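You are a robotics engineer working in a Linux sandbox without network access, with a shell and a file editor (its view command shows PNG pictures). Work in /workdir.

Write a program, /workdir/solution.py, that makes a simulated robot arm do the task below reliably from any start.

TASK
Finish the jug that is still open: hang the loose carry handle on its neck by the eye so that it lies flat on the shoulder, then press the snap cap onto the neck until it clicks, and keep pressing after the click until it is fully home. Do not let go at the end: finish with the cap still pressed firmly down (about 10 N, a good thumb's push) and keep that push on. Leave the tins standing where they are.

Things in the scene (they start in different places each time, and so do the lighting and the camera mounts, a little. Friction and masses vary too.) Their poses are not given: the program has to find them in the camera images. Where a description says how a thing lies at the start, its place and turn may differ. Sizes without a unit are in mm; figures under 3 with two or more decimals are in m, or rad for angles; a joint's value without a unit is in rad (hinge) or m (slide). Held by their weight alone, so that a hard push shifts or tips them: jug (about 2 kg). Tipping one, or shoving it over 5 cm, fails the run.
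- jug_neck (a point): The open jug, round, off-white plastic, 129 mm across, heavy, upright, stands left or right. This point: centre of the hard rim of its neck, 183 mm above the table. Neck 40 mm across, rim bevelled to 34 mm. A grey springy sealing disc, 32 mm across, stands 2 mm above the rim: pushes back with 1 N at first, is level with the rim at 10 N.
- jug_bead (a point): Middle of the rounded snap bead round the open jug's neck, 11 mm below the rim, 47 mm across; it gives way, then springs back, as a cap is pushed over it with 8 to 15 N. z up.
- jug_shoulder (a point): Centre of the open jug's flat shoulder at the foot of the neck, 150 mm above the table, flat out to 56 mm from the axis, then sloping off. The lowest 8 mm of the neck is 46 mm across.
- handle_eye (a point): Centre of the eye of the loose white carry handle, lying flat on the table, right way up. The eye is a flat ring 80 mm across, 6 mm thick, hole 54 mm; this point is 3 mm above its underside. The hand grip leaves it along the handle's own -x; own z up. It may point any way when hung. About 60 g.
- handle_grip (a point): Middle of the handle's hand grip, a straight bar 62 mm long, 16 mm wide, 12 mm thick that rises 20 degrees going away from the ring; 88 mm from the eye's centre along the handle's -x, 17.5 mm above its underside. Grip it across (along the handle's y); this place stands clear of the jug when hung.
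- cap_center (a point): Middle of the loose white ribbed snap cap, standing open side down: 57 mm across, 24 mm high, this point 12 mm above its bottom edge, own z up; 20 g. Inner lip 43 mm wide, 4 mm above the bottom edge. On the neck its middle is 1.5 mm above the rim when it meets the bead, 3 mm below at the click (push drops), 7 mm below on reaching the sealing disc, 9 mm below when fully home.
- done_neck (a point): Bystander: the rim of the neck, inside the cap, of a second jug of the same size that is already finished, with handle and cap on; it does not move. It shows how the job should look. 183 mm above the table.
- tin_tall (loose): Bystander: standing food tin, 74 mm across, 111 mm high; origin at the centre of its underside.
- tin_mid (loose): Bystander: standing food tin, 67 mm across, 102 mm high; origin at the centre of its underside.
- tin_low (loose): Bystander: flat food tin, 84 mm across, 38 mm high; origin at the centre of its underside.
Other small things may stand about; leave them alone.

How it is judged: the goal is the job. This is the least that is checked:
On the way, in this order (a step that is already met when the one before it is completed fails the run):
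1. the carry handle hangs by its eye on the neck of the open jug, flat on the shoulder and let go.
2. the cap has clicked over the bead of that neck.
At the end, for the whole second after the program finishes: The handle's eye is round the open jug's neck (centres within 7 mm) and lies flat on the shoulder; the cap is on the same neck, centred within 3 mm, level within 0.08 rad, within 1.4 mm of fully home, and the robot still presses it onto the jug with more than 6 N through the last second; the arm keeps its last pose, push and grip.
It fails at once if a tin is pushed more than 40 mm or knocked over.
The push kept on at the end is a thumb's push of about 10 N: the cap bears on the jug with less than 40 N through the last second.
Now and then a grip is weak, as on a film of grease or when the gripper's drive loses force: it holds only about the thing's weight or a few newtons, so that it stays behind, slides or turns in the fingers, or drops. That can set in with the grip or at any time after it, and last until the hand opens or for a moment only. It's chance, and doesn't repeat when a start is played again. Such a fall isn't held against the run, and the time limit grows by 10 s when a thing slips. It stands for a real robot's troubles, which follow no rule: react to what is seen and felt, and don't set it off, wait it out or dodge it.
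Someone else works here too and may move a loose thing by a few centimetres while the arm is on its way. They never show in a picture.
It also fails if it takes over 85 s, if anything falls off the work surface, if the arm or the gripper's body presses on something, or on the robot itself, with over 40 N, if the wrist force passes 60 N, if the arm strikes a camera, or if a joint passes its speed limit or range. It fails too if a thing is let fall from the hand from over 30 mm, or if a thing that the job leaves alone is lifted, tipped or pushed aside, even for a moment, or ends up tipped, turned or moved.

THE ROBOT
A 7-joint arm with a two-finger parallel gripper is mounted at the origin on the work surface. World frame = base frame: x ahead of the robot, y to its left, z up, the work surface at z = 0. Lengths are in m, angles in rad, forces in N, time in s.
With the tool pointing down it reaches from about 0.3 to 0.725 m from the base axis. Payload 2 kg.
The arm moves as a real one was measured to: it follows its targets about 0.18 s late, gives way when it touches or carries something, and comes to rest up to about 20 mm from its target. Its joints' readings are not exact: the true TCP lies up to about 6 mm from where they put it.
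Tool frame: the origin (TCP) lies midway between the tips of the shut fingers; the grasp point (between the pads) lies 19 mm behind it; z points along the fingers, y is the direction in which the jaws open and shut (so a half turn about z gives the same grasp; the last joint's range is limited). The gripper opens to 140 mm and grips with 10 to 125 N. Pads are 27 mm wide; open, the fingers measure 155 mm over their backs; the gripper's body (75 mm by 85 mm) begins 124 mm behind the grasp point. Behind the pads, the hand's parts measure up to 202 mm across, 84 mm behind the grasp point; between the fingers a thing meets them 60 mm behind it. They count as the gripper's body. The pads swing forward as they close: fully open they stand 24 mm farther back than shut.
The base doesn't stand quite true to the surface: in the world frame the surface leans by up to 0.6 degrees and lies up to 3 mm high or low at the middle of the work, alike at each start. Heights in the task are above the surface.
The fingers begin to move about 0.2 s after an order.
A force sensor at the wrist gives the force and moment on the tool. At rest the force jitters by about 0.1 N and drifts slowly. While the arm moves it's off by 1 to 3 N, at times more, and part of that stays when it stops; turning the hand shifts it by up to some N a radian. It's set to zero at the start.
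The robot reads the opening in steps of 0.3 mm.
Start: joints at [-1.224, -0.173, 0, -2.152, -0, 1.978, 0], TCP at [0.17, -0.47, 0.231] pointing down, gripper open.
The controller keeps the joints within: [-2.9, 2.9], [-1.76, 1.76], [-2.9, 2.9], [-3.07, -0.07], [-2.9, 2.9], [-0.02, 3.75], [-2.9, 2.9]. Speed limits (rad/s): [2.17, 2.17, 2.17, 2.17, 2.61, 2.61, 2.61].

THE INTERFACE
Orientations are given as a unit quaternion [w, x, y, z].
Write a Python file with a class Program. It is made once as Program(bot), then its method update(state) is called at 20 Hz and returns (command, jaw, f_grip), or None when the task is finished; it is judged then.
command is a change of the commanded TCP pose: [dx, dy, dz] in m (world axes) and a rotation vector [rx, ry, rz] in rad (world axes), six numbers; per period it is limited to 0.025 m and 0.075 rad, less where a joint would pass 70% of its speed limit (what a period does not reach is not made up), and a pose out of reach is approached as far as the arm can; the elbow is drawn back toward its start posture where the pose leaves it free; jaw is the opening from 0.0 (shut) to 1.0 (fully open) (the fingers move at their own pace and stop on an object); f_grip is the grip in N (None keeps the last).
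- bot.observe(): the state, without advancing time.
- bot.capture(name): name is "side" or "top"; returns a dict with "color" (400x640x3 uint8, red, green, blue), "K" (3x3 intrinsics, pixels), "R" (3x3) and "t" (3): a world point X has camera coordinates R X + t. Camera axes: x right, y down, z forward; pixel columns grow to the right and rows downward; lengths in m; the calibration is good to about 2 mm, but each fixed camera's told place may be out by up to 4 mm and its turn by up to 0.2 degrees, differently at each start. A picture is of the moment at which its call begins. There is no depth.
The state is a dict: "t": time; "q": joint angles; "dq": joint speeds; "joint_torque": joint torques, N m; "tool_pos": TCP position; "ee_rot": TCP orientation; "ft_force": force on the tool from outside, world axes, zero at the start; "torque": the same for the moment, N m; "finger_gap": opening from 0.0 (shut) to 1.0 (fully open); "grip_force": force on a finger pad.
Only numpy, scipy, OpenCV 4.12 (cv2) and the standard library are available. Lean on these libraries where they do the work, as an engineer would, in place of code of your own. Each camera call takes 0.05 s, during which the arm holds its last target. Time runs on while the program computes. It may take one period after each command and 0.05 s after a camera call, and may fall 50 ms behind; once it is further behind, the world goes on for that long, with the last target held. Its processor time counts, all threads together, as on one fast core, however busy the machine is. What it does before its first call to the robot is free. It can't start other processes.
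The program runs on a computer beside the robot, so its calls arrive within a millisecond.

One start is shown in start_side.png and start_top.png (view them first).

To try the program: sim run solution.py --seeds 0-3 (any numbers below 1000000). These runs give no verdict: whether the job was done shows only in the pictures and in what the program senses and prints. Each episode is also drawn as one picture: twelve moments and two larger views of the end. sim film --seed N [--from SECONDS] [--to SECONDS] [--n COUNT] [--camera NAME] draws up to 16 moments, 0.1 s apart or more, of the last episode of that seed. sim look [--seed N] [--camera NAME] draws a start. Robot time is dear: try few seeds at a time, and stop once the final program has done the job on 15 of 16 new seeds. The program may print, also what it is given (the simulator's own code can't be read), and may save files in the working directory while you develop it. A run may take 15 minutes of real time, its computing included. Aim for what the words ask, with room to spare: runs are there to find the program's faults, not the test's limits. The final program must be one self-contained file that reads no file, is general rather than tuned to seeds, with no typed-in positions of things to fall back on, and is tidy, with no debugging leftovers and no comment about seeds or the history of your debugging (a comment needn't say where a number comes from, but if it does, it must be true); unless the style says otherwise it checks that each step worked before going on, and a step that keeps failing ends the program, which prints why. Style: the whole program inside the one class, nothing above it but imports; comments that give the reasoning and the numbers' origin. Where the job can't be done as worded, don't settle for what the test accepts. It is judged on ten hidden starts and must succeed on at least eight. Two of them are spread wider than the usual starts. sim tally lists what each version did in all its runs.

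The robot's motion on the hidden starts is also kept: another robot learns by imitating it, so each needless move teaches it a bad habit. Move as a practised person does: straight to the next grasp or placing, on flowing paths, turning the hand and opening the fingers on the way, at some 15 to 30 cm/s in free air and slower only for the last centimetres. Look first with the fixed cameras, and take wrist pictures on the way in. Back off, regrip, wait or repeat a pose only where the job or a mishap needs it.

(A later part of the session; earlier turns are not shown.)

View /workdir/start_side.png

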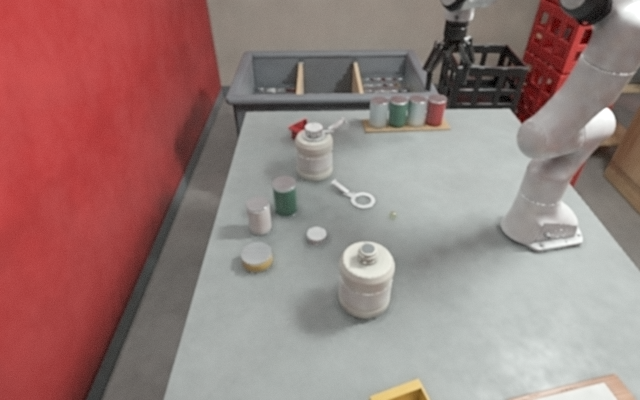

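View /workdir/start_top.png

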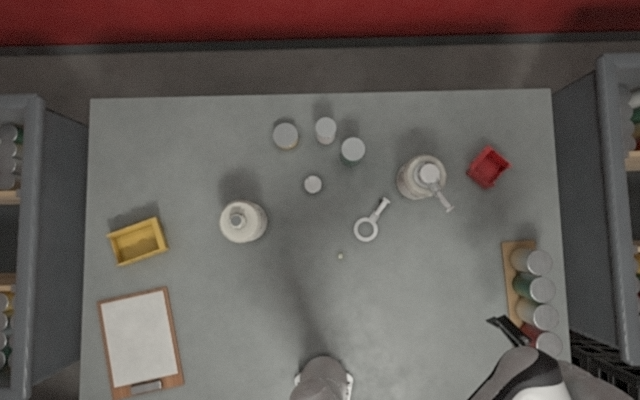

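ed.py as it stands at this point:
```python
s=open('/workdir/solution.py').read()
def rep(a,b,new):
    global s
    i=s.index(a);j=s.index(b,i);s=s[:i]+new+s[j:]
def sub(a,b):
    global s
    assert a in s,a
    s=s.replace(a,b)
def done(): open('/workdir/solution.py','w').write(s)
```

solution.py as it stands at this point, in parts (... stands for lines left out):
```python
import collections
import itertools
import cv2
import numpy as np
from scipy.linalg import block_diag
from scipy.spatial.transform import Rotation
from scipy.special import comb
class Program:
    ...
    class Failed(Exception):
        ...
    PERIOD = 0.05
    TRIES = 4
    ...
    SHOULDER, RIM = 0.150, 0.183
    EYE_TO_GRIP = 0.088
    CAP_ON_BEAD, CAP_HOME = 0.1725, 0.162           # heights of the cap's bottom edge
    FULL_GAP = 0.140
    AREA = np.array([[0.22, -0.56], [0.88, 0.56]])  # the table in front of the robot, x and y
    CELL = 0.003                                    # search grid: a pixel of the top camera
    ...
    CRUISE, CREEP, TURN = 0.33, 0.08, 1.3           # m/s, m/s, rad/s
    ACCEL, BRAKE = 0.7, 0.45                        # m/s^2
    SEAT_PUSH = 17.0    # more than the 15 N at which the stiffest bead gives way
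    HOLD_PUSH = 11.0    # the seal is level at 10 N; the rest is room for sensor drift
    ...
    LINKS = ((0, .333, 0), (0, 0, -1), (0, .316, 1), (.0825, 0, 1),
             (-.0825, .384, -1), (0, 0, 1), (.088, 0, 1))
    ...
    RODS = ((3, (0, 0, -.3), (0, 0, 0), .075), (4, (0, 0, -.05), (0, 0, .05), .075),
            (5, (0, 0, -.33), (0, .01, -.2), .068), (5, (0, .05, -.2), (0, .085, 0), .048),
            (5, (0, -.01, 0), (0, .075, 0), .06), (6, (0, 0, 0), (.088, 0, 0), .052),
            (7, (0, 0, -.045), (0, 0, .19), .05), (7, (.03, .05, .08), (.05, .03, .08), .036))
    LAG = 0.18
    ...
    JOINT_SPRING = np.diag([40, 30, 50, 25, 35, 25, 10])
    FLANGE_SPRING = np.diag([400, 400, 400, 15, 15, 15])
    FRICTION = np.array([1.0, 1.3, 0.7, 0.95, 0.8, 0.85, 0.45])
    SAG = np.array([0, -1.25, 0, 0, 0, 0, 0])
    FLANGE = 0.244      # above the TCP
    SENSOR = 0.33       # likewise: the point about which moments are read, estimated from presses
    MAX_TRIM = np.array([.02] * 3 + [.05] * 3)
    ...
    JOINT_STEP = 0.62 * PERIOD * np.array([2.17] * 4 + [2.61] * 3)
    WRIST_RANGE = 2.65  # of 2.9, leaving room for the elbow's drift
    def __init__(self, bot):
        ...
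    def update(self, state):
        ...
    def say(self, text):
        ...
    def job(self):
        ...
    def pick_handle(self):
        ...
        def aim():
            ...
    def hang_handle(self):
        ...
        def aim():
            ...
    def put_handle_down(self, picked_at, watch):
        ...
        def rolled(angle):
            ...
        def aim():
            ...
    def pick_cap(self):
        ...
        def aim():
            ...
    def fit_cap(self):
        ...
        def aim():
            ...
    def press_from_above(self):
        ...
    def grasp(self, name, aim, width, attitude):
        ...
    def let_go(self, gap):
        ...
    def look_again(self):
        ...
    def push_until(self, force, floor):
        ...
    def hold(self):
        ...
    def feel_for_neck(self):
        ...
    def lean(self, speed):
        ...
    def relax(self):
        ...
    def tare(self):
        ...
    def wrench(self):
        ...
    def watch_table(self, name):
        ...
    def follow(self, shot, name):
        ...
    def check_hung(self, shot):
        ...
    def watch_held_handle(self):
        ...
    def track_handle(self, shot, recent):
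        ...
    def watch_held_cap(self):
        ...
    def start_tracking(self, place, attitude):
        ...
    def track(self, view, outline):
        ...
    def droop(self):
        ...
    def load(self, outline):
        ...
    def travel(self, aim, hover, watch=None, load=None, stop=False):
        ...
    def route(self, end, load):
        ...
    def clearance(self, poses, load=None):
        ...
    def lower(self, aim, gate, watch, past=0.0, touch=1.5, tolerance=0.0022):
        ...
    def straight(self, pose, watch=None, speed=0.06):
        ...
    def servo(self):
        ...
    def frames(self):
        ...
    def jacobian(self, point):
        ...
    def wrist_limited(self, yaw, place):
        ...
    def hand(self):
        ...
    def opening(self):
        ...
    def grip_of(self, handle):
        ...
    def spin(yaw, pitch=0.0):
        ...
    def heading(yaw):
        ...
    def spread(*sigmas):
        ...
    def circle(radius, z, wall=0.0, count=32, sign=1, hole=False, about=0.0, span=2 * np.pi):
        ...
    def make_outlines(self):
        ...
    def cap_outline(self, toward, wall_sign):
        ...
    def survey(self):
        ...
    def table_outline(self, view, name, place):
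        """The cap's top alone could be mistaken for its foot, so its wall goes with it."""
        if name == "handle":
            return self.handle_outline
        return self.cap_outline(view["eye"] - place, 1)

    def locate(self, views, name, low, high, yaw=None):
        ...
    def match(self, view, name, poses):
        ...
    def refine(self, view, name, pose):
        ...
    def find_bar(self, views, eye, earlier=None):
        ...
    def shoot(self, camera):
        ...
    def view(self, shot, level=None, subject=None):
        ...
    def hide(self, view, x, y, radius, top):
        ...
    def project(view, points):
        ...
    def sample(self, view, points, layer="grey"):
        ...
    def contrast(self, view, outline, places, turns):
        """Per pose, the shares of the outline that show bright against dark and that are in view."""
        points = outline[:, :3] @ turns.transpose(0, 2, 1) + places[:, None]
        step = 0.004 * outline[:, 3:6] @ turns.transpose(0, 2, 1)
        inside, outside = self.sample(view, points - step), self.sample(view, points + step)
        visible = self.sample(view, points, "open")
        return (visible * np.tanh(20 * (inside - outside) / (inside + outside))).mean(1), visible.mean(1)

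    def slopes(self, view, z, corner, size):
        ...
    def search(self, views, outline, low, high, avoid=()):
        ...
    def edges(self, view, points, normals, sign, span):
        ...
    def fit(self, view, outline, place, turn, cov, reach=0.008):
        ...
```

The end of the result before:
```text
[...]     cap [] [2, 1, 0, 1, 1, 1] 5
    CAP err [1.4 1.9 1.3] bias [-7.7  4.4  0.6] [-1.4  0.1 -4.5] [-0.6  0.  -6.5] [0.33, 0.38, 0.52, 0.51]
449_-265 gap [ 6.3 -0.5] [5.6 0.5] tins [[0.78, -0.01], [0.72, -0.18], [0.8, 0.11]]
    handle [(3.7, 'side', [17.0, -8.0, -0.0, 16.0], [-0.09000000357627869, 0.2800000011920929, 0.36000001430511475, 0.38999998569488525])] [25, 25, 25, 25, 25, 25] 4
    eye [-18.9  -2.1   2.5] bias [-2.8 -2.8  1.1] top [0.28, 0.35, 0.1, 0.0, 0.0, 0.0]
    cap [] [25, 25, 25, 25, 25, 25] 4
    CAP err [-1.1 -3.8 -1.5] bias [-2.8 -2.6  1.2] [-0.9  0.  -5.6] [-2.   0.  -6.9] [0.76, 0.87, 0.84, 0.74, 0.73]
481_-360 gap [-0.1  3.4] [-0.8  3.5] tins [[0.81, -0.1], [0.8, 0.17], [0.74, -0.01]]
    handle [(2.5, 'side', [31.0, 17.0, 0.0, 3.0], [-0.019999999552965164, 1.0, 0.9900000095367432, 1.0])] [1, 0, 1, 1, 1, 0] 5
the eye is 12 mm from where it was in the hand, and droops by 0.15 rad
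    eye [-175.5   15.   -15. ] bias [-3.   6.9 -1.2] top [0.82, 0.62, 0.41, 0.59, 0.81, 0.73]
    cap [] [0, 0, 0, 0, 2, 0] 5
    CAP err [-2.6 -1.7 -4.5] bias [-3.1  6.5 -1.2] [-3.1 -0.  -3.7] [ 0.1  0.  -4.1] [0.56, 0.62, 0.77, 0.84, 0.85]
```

```bash
cd /workdir && python3 replay.py 593_328 674_-206 v | cut -c1-170; python3 - <<'E'
from ed import *
sub('''        return (visible * np.tanh(20 * (inside - outside) / (inside + outside))).mean(1), visible.mean(1)''',
'''        stark = np.tanh(20 * (inside - outside) / (inside + outside))
        return (visible * np.where(outline[:, 7] == 0, abs(stark), stark)).mean(1), visible.mean(1)''')
sub('self.cap_outline(view["eye"] - place, 1)','self.cap_outline(view["eye"] - place, 0)')
done()
E
python3 replay.py | grep "cap \["
```

```text
674_-206 gap [-1.3  6. ] [-0.6  5.6] tins [[0.78, -0.13], [0.81, -0.02], [0.77, 0.12]]
    handle [(2.0, 'top', [-19.0, -11.0, -0.0, -8.0], [-0.17000000178813934, 0.9599999785423279, 0.7400000095367432, 0.7799999713897705])] [1, 1, 1, 1, 1, 1] 5
top 4.43 0.00 [0. 0. 0.] [-88.    0.   -5.5] -0.000 [ 5.   5.   3.   5.6  0.5  3.9  5.  20.9  5. ]
the eye is 9 mm from where it was in the hand, and droops by 0.10 rad
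side 4.63 1.00 [ 0.1  0.1 -0. ] [-85.    0.  -14.3] 0.087 [ 4.2  4.3  3.1  5.5  0.5  4.3  4.9 31.7  5. ]
top 4.83 0.00 [ 0.1  0.1 -0. ] [-85.    0.  -14.3] 0.087 [ 4.3  4.3  3.1  5.5  0.5  4.4  4.9 32.2  5. ]
side 5.03 1.00 [ 0.6 -0.1 -0.1] [-85.    0.  -14.7] 0.089 [ 4.2  4.4  3.1  5.5  0.5  4.2  4.9 25.8  5. ]
top 5.23 0.00 [ 0.6 -0.1 -0.1] [-85.    0.  -14.7] 0.089 [ 4.2  4.4  3.2  5.5  0.5  4.3  4.9 26.4  5. ]
side 5.43 0.98 [-0.4  0.1 -0.1] [-84.   -0.  -14.8] 0.081 [ 3.   4.2  3.2  4.5  0.5  4.2  4.8 22.   5. ]
top 5.63 0.00 [-0.4  0.1 -0.1] [-84.   -0.  -14.8] 0.081 [ 3.1  4.3  3.2  4.5  0.5  4.2  4.8 22.8  5. ]
side 5.83 1.00 [-1.5  0.5 -0.3] [-82.8  -0.  -15.7] 0.083 [ 1.3  4.   3.3  2.8  0.5  4.1  4.8 19.5  5. ]
top 6.03 0.30 [-0.9  4.5 -0.3] [-83.2  -0.1 -12.9] 0.078 [ 0.8  2.6  3.3  2.3  0.5  3.4  4.8 20.   5. ]
side 6.23 1.00 [-1.4  5.4 -0.5] [-82.5  -0.1 -12.9] 0.073 [ 0.7  2.3  3.3  2.   0.5  3.4  4.7 17.3  5. ]
top 6.43 0.49 [-1.2  7.4 -0.4] [-82.3  -0.2 -12.3] 0.071 [ 0.9  1.8  3.3  1.8  0.5  3.4  4.7 18.1  5. ]
side 6.63 1.00 [-1.2  7.2 -0.4] [-82.4  -0.2 -12.3] 0.071 [ 1.   1.8  3.3  1.6  0.5  3.4  4.6 16.2  5. ]
top 6.83 0.29 [-1.2  7.2 -0.4] [-82.4  -0.2 -12.3] 0.071 [ 1.2  1.9  3.4  1.6  0.5  3.4  4.6 17.3  5. ]
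side 7.03 0.98 [-1.   7.3 -0.6] [-82.4  -0.2 -12.4] 0.072 [ 1.2  1.8  3.4  1.4  0.5  3.4  4.5 16.2  5. ]
top 7.23 0.36 [-0.7  9.5 -0.4] [-81.6  -0.3 -12.2] 0.072 [ 1.3  1.2  3.4  1.3  0.5  3.4  4.5 16.9  5. ]
side 7.43 1.00 [-0.5  9.6 -0.6] [-81.6  -0.3 -12.2] 0.072 [ 1.3  1.3  3.4  1.3  0.5  3.4  4.5 15.5  5. ]
top 7.63 0.36 [-0.2  9.  -0.6] [-81.9  -0.3 -12.2] 0.070 [ 1.4  1.1  3.4  1.3  0.5  3.4  4.4 16.3  5. ]
side 7.83 1.00 [-0.4  9.1 -0.9] [-81.8  -0.3 -12.4] 0.072 [ 1.4  1.2  3.4  1.3  0.5  3.4  4.3 14.7  5. ]
top 8.03 0.51 [-0.4  8.9 -0.9] [-81.8  -0.3 -12.4] 0.071 [ 1.4  0.9  3.5  1.3  0.5  3.4  4.3 15.6  5. ]
side 8.23 0.99 [ 0.1  9.  -1. ] [-81.8  -0.3 -12.6] 0.074 [ 1.4  1.1  3.5  1.3  0.5  3.4  4.3 14.5  5. ]
top 8.43 0.52 [ 0.1  9.3 -1. ] [-81.8  -0.3 -12.6] 0.075 [ 1.4  0.8  3.5  1.3  0.5  3.5  4.3 15.5  5. ]
side 8.63 0.89 [ 0.2  9.4 -1.3] [-81.7  -0.3 -12.9] 0.078 [ 1.4  1.1  3.5  1.3  0.5  3.5  4.2 14.6  5. ]
top 8.83 0.53 [ 0.1  9.  -1.3] [-81.7  -0.3 -12.9] 0.079 [ 1.4  0.8  3.5  1.3  0.5  3.5  4.2 15.6  5. ]
side 9.03 0.58 [ 0.1  8.9 -1.1] [-81.8  -0.3 -12.6] 0.075 [ 1.4  1.1  3.5  1.3  0.5  3.5  4.2 15.2  5. ]
    eye [ 0.5 -1.6 -2. ] bias [ 0.1  8.9 -1.1] top [0.29, 0.36, 0.36, 0.51, 0.52, 0.53]
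    hung no 0.45 yes [0.32, 0.79, 0.28, 0.73, 0.26, 0.76, 0.98, 0.82, 1.0, 0.78, 1.0, 0.73, 1.0]
    cap [] [2, 2, 2, 1, 2, 2] 4
    CAP err [-2.   0.2 -3.4] bias [ 0.2  8.8 -1.1] [-2.9  0.  -4.7] [-0.2  0.  -4.3] [0.53, 0.58, 0.83, 0.81]
593_328 gap [ 2.9 -9. ] [ 4.  -9.2] tins [[0.76, -0.18], [0.76, 0.12], [0.75, -0.05]]
    handle [] [2, 1, 2, 2, 1, 1] 5
top 5.92 0.00 [0. 0. 0.] [-88.9   0.   -5.6] -0.000 [ 5.   5.   3.   5.6  0.5  3.9  5.  20.9  5. ]
the eye is 9 mm from where it was in the hand, and droops by 0.10 rad
side 6.12 0.80 [ 0.2 -0.4  0. ] [-87.9  -0.  -13.6] 0.081 [ 4.7  3.4  3.1  5.5  0.5  4.6  4.9 28.3  5. ]
top 6.32 0.00 [ 0.2 -0.4  0. ] [-87.9  -0.  -13.6] 0.081 [ 4.7  3.5  3.1  5.5  0.5  4.6  4.9 28.9  5. ]
side 6.52 0.81 [-0.5 -0.2  0. ] [-87.6   0.  -13.3] 0.081 [ 4.6  3.5  3.2  5.5  0.5  4.5  4.9 21.7  5. ]
top 6.72 0.18 [-0.5 -0.2  0. ] [-87.6   0.  -13.3] 0.081 [ 4.7  3.6  3.2  5.5  0.5  4.5  4.9 22.5  5. ]
side 6.92 0.61 [-2.5 -0.6 -0.1] [-85.5   0.  -13.2] 0.079 [ 3.3  3.6  3.2  4.4  0.5  4.4  4.9 17.8  5. ]
top 7.12 0.58 [-6.4  0.6  0.1] [-80.6   0.  -10. ] 0.084 [ 2.2  2.5  3.3  3.2  0.5  3.4  4.9 18.4  5. ]
side 7.32 0.39 [-5.3  1.4  0.2] [-81.8   0.   -9.7] 0.084 [ 1.7  2.3  3.3  2.7  0.5  3.4  4.9 18.8  5. ]
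top 7.52 0.72 [-5.3  2.   0.3] [-81.4  -0.   -9.5] 0.085 [ 1.   2.   3.3  2.1  0.5  3.4  4.9 19.7  5. ]
side 7.72 0.01 [-5.3  2.   0.3] [-81.4  -0.   -9.5] 0.085 [ 1.2  2.1  3.3  2.1  0.5  3.4  4.9 20.6  5. ]
top 7.92 0.77 [-5.6  2.7  0.3] [-81.1  -0.1  -9.5] 0.086 [ 0.7  1.7  3.4  1.7  0.5  3.5  4.9 21.4  5. ]
side 8.12 0.36 [-5.4  3.1  0. ] [-81.2  -0.1  -9.9] 0.088 [ 0.8  1.7  3.4  1.5  0.5  3.4  4.9 20.8  5. ]
top 8.32 0.72 [-5.2  3.3  0. ] [-81.4  -0.1  -9.8] 0.087 [ 0.9  1.4  3.4  1.4  0.5  3.4  4.9 21.5  5. ]
side 8.52 0.53 [-5.2  3.5 -0.3] [-81.4  -0.2 -10.2] 0.091 [ 1.   1.4  3.4  1.3  0.5  3.4  4.8 17.2  5. ]
top 8.72 0.87 [-5.7  3.9 -0.2] [-81.3  -0.2 -10.1] 0.090 [ 1.   1.1  3.4  1.2  0.5  3.4  4.8 17.9  5. ]
side 8.92 0.87 [-5.5  4.4 -0.7] [-81.6  -0.2 -10.4] 0.092 [ 1.2  1.1  3.4  1.2  0.5  3.4  4.7 16.3  5. ]
top 9.12 0.47 [-5.9  4.6 -0.7] [-81.5  -0.2 -10.4] 0.092 [ 1.2  1.   3.5  1.2  0.5  3.4  4.7 17.2  5. ]
side 9.32 0.99 [-5.9  4.7 -0.9] [-81.6  -0.2 -10.3] 0.088 [ 1.2  1.   3.5  1.1  0.5  3.4  4.7 16.1  5. ]
top 9.52 0.56 [-6.4  5.3 -0.7] [-81.8  -0.3 -10.1] 0.086 [ 1.2  0.8  3.5  1.1  0.5  3.4  4.7 16.9  5. ]
side 9.72 1.00 [-6.2  5.4 -0.8] [-81.8  -0.3 -10.2] 0.086 [ 1.2  0.9  3.5  1.1  0.5  3.5  4.6 16.1  5. ]
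top 9.92 0.57 [-6.5  6.  -0.7] [-81.9  -0.3 -10. ] 0.084 [ 1.2  0.8  3.5  1.1  0.5  3.5  4.6 16.9  5. ]
side 10.12 0.98 [-6.5  6.  -0.6] [-81.9  -0.3  -9.9] 0.082 [ 1.2  0.9  3.5  1.1  0.5  3.5  4.5 16.2  5. ]
top 10.32 0.66 [-6.9  5.  -1.1] [-81.8  -0.3 -10.1] 0.085 [ 1.2  0.7  3.5  1.1  0.5  3.5  4.5 16.9  5. ]
side 10.52 1.00 [-7.   5.  -1.1] [-81.9  -0.3 -10. ] 0.083 [ 1.2  0.9  3.5  1.1  0.5  3.5  4.5 16.4  5. ]
top 10.72 0.59 [-7.7  4.6 -1.4] [-81.8  -0.3 -10.2] 0.085 [ 1.2  0.8  3.5  1.1  0.5  3.5  4.5 17.1  5. ]
    eye [-0.8 -0.5  3.8] bias [-7.7  4.6 -1.4] top [0.87, 0.47, 0.56, 0.57, 0.66, 0.59]
    hung no 0.63 yes [0.38, 0.97, 0.3, 0.96, 0.08, 0.96, 0.97, 0.96, 0.97, 0.97, 0.98, 0.97, 0.97, 0.97, 0.97, 0.97, 0.97]
    cap [] [2, 2, 2, 1, 2, 2] 5
    CAP err [0.3 2.4 2.2] bias [-7.6  4.5 -1.3] [-1.5  0.  -3.6] [-0.8  0.  -4.6] [0.59, 0.59, 0.53, 0.49]

    cap [] [2, 3, 2, 1, 1, 2] 6
    cap [] [4, 4, 3, 4, 3, 3] 6
    cap [] [1, 1, 1, 1, 1, 1] 6
    cap [] [2, 1, 3, 3, 3, 1] 5
    cap [] [4, 2, 1, 4, 4, 4] 5
    cap [] [2, 2, 5, 4, 3, 3] 5
    cap [] [2, 2, 2, 2, 3, 1] 6
    cap [] [3, 3, 3, 4, 3, 3] 5
    cap [] [1, 2, 2, 2, 1, 1] 5
    cap [] [2, 1, 2, 1, 1, 1] 5
    cap [] [2, 1, 2, 1, 2, 2] 4
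    cap [] [9, 9, 9, 8, 8, 9] 5
    cap [] [4, 4, 4, 4, 4, 4] 5
    cap [] [2, 2, 1, 1, 2, 2] 5
    cap [] [1, 2, 1, 1, 2, 2] 4
    cap [] [2, 2, 2, 1, 2, 2] 5
    cap [] [2, 0, 0, 1, 0, 0] 5
    cap [] [1, 2, 1, 1, 2, 2] 4
    cap [] [0, 0, 0, 0, 0, 0] 5
```

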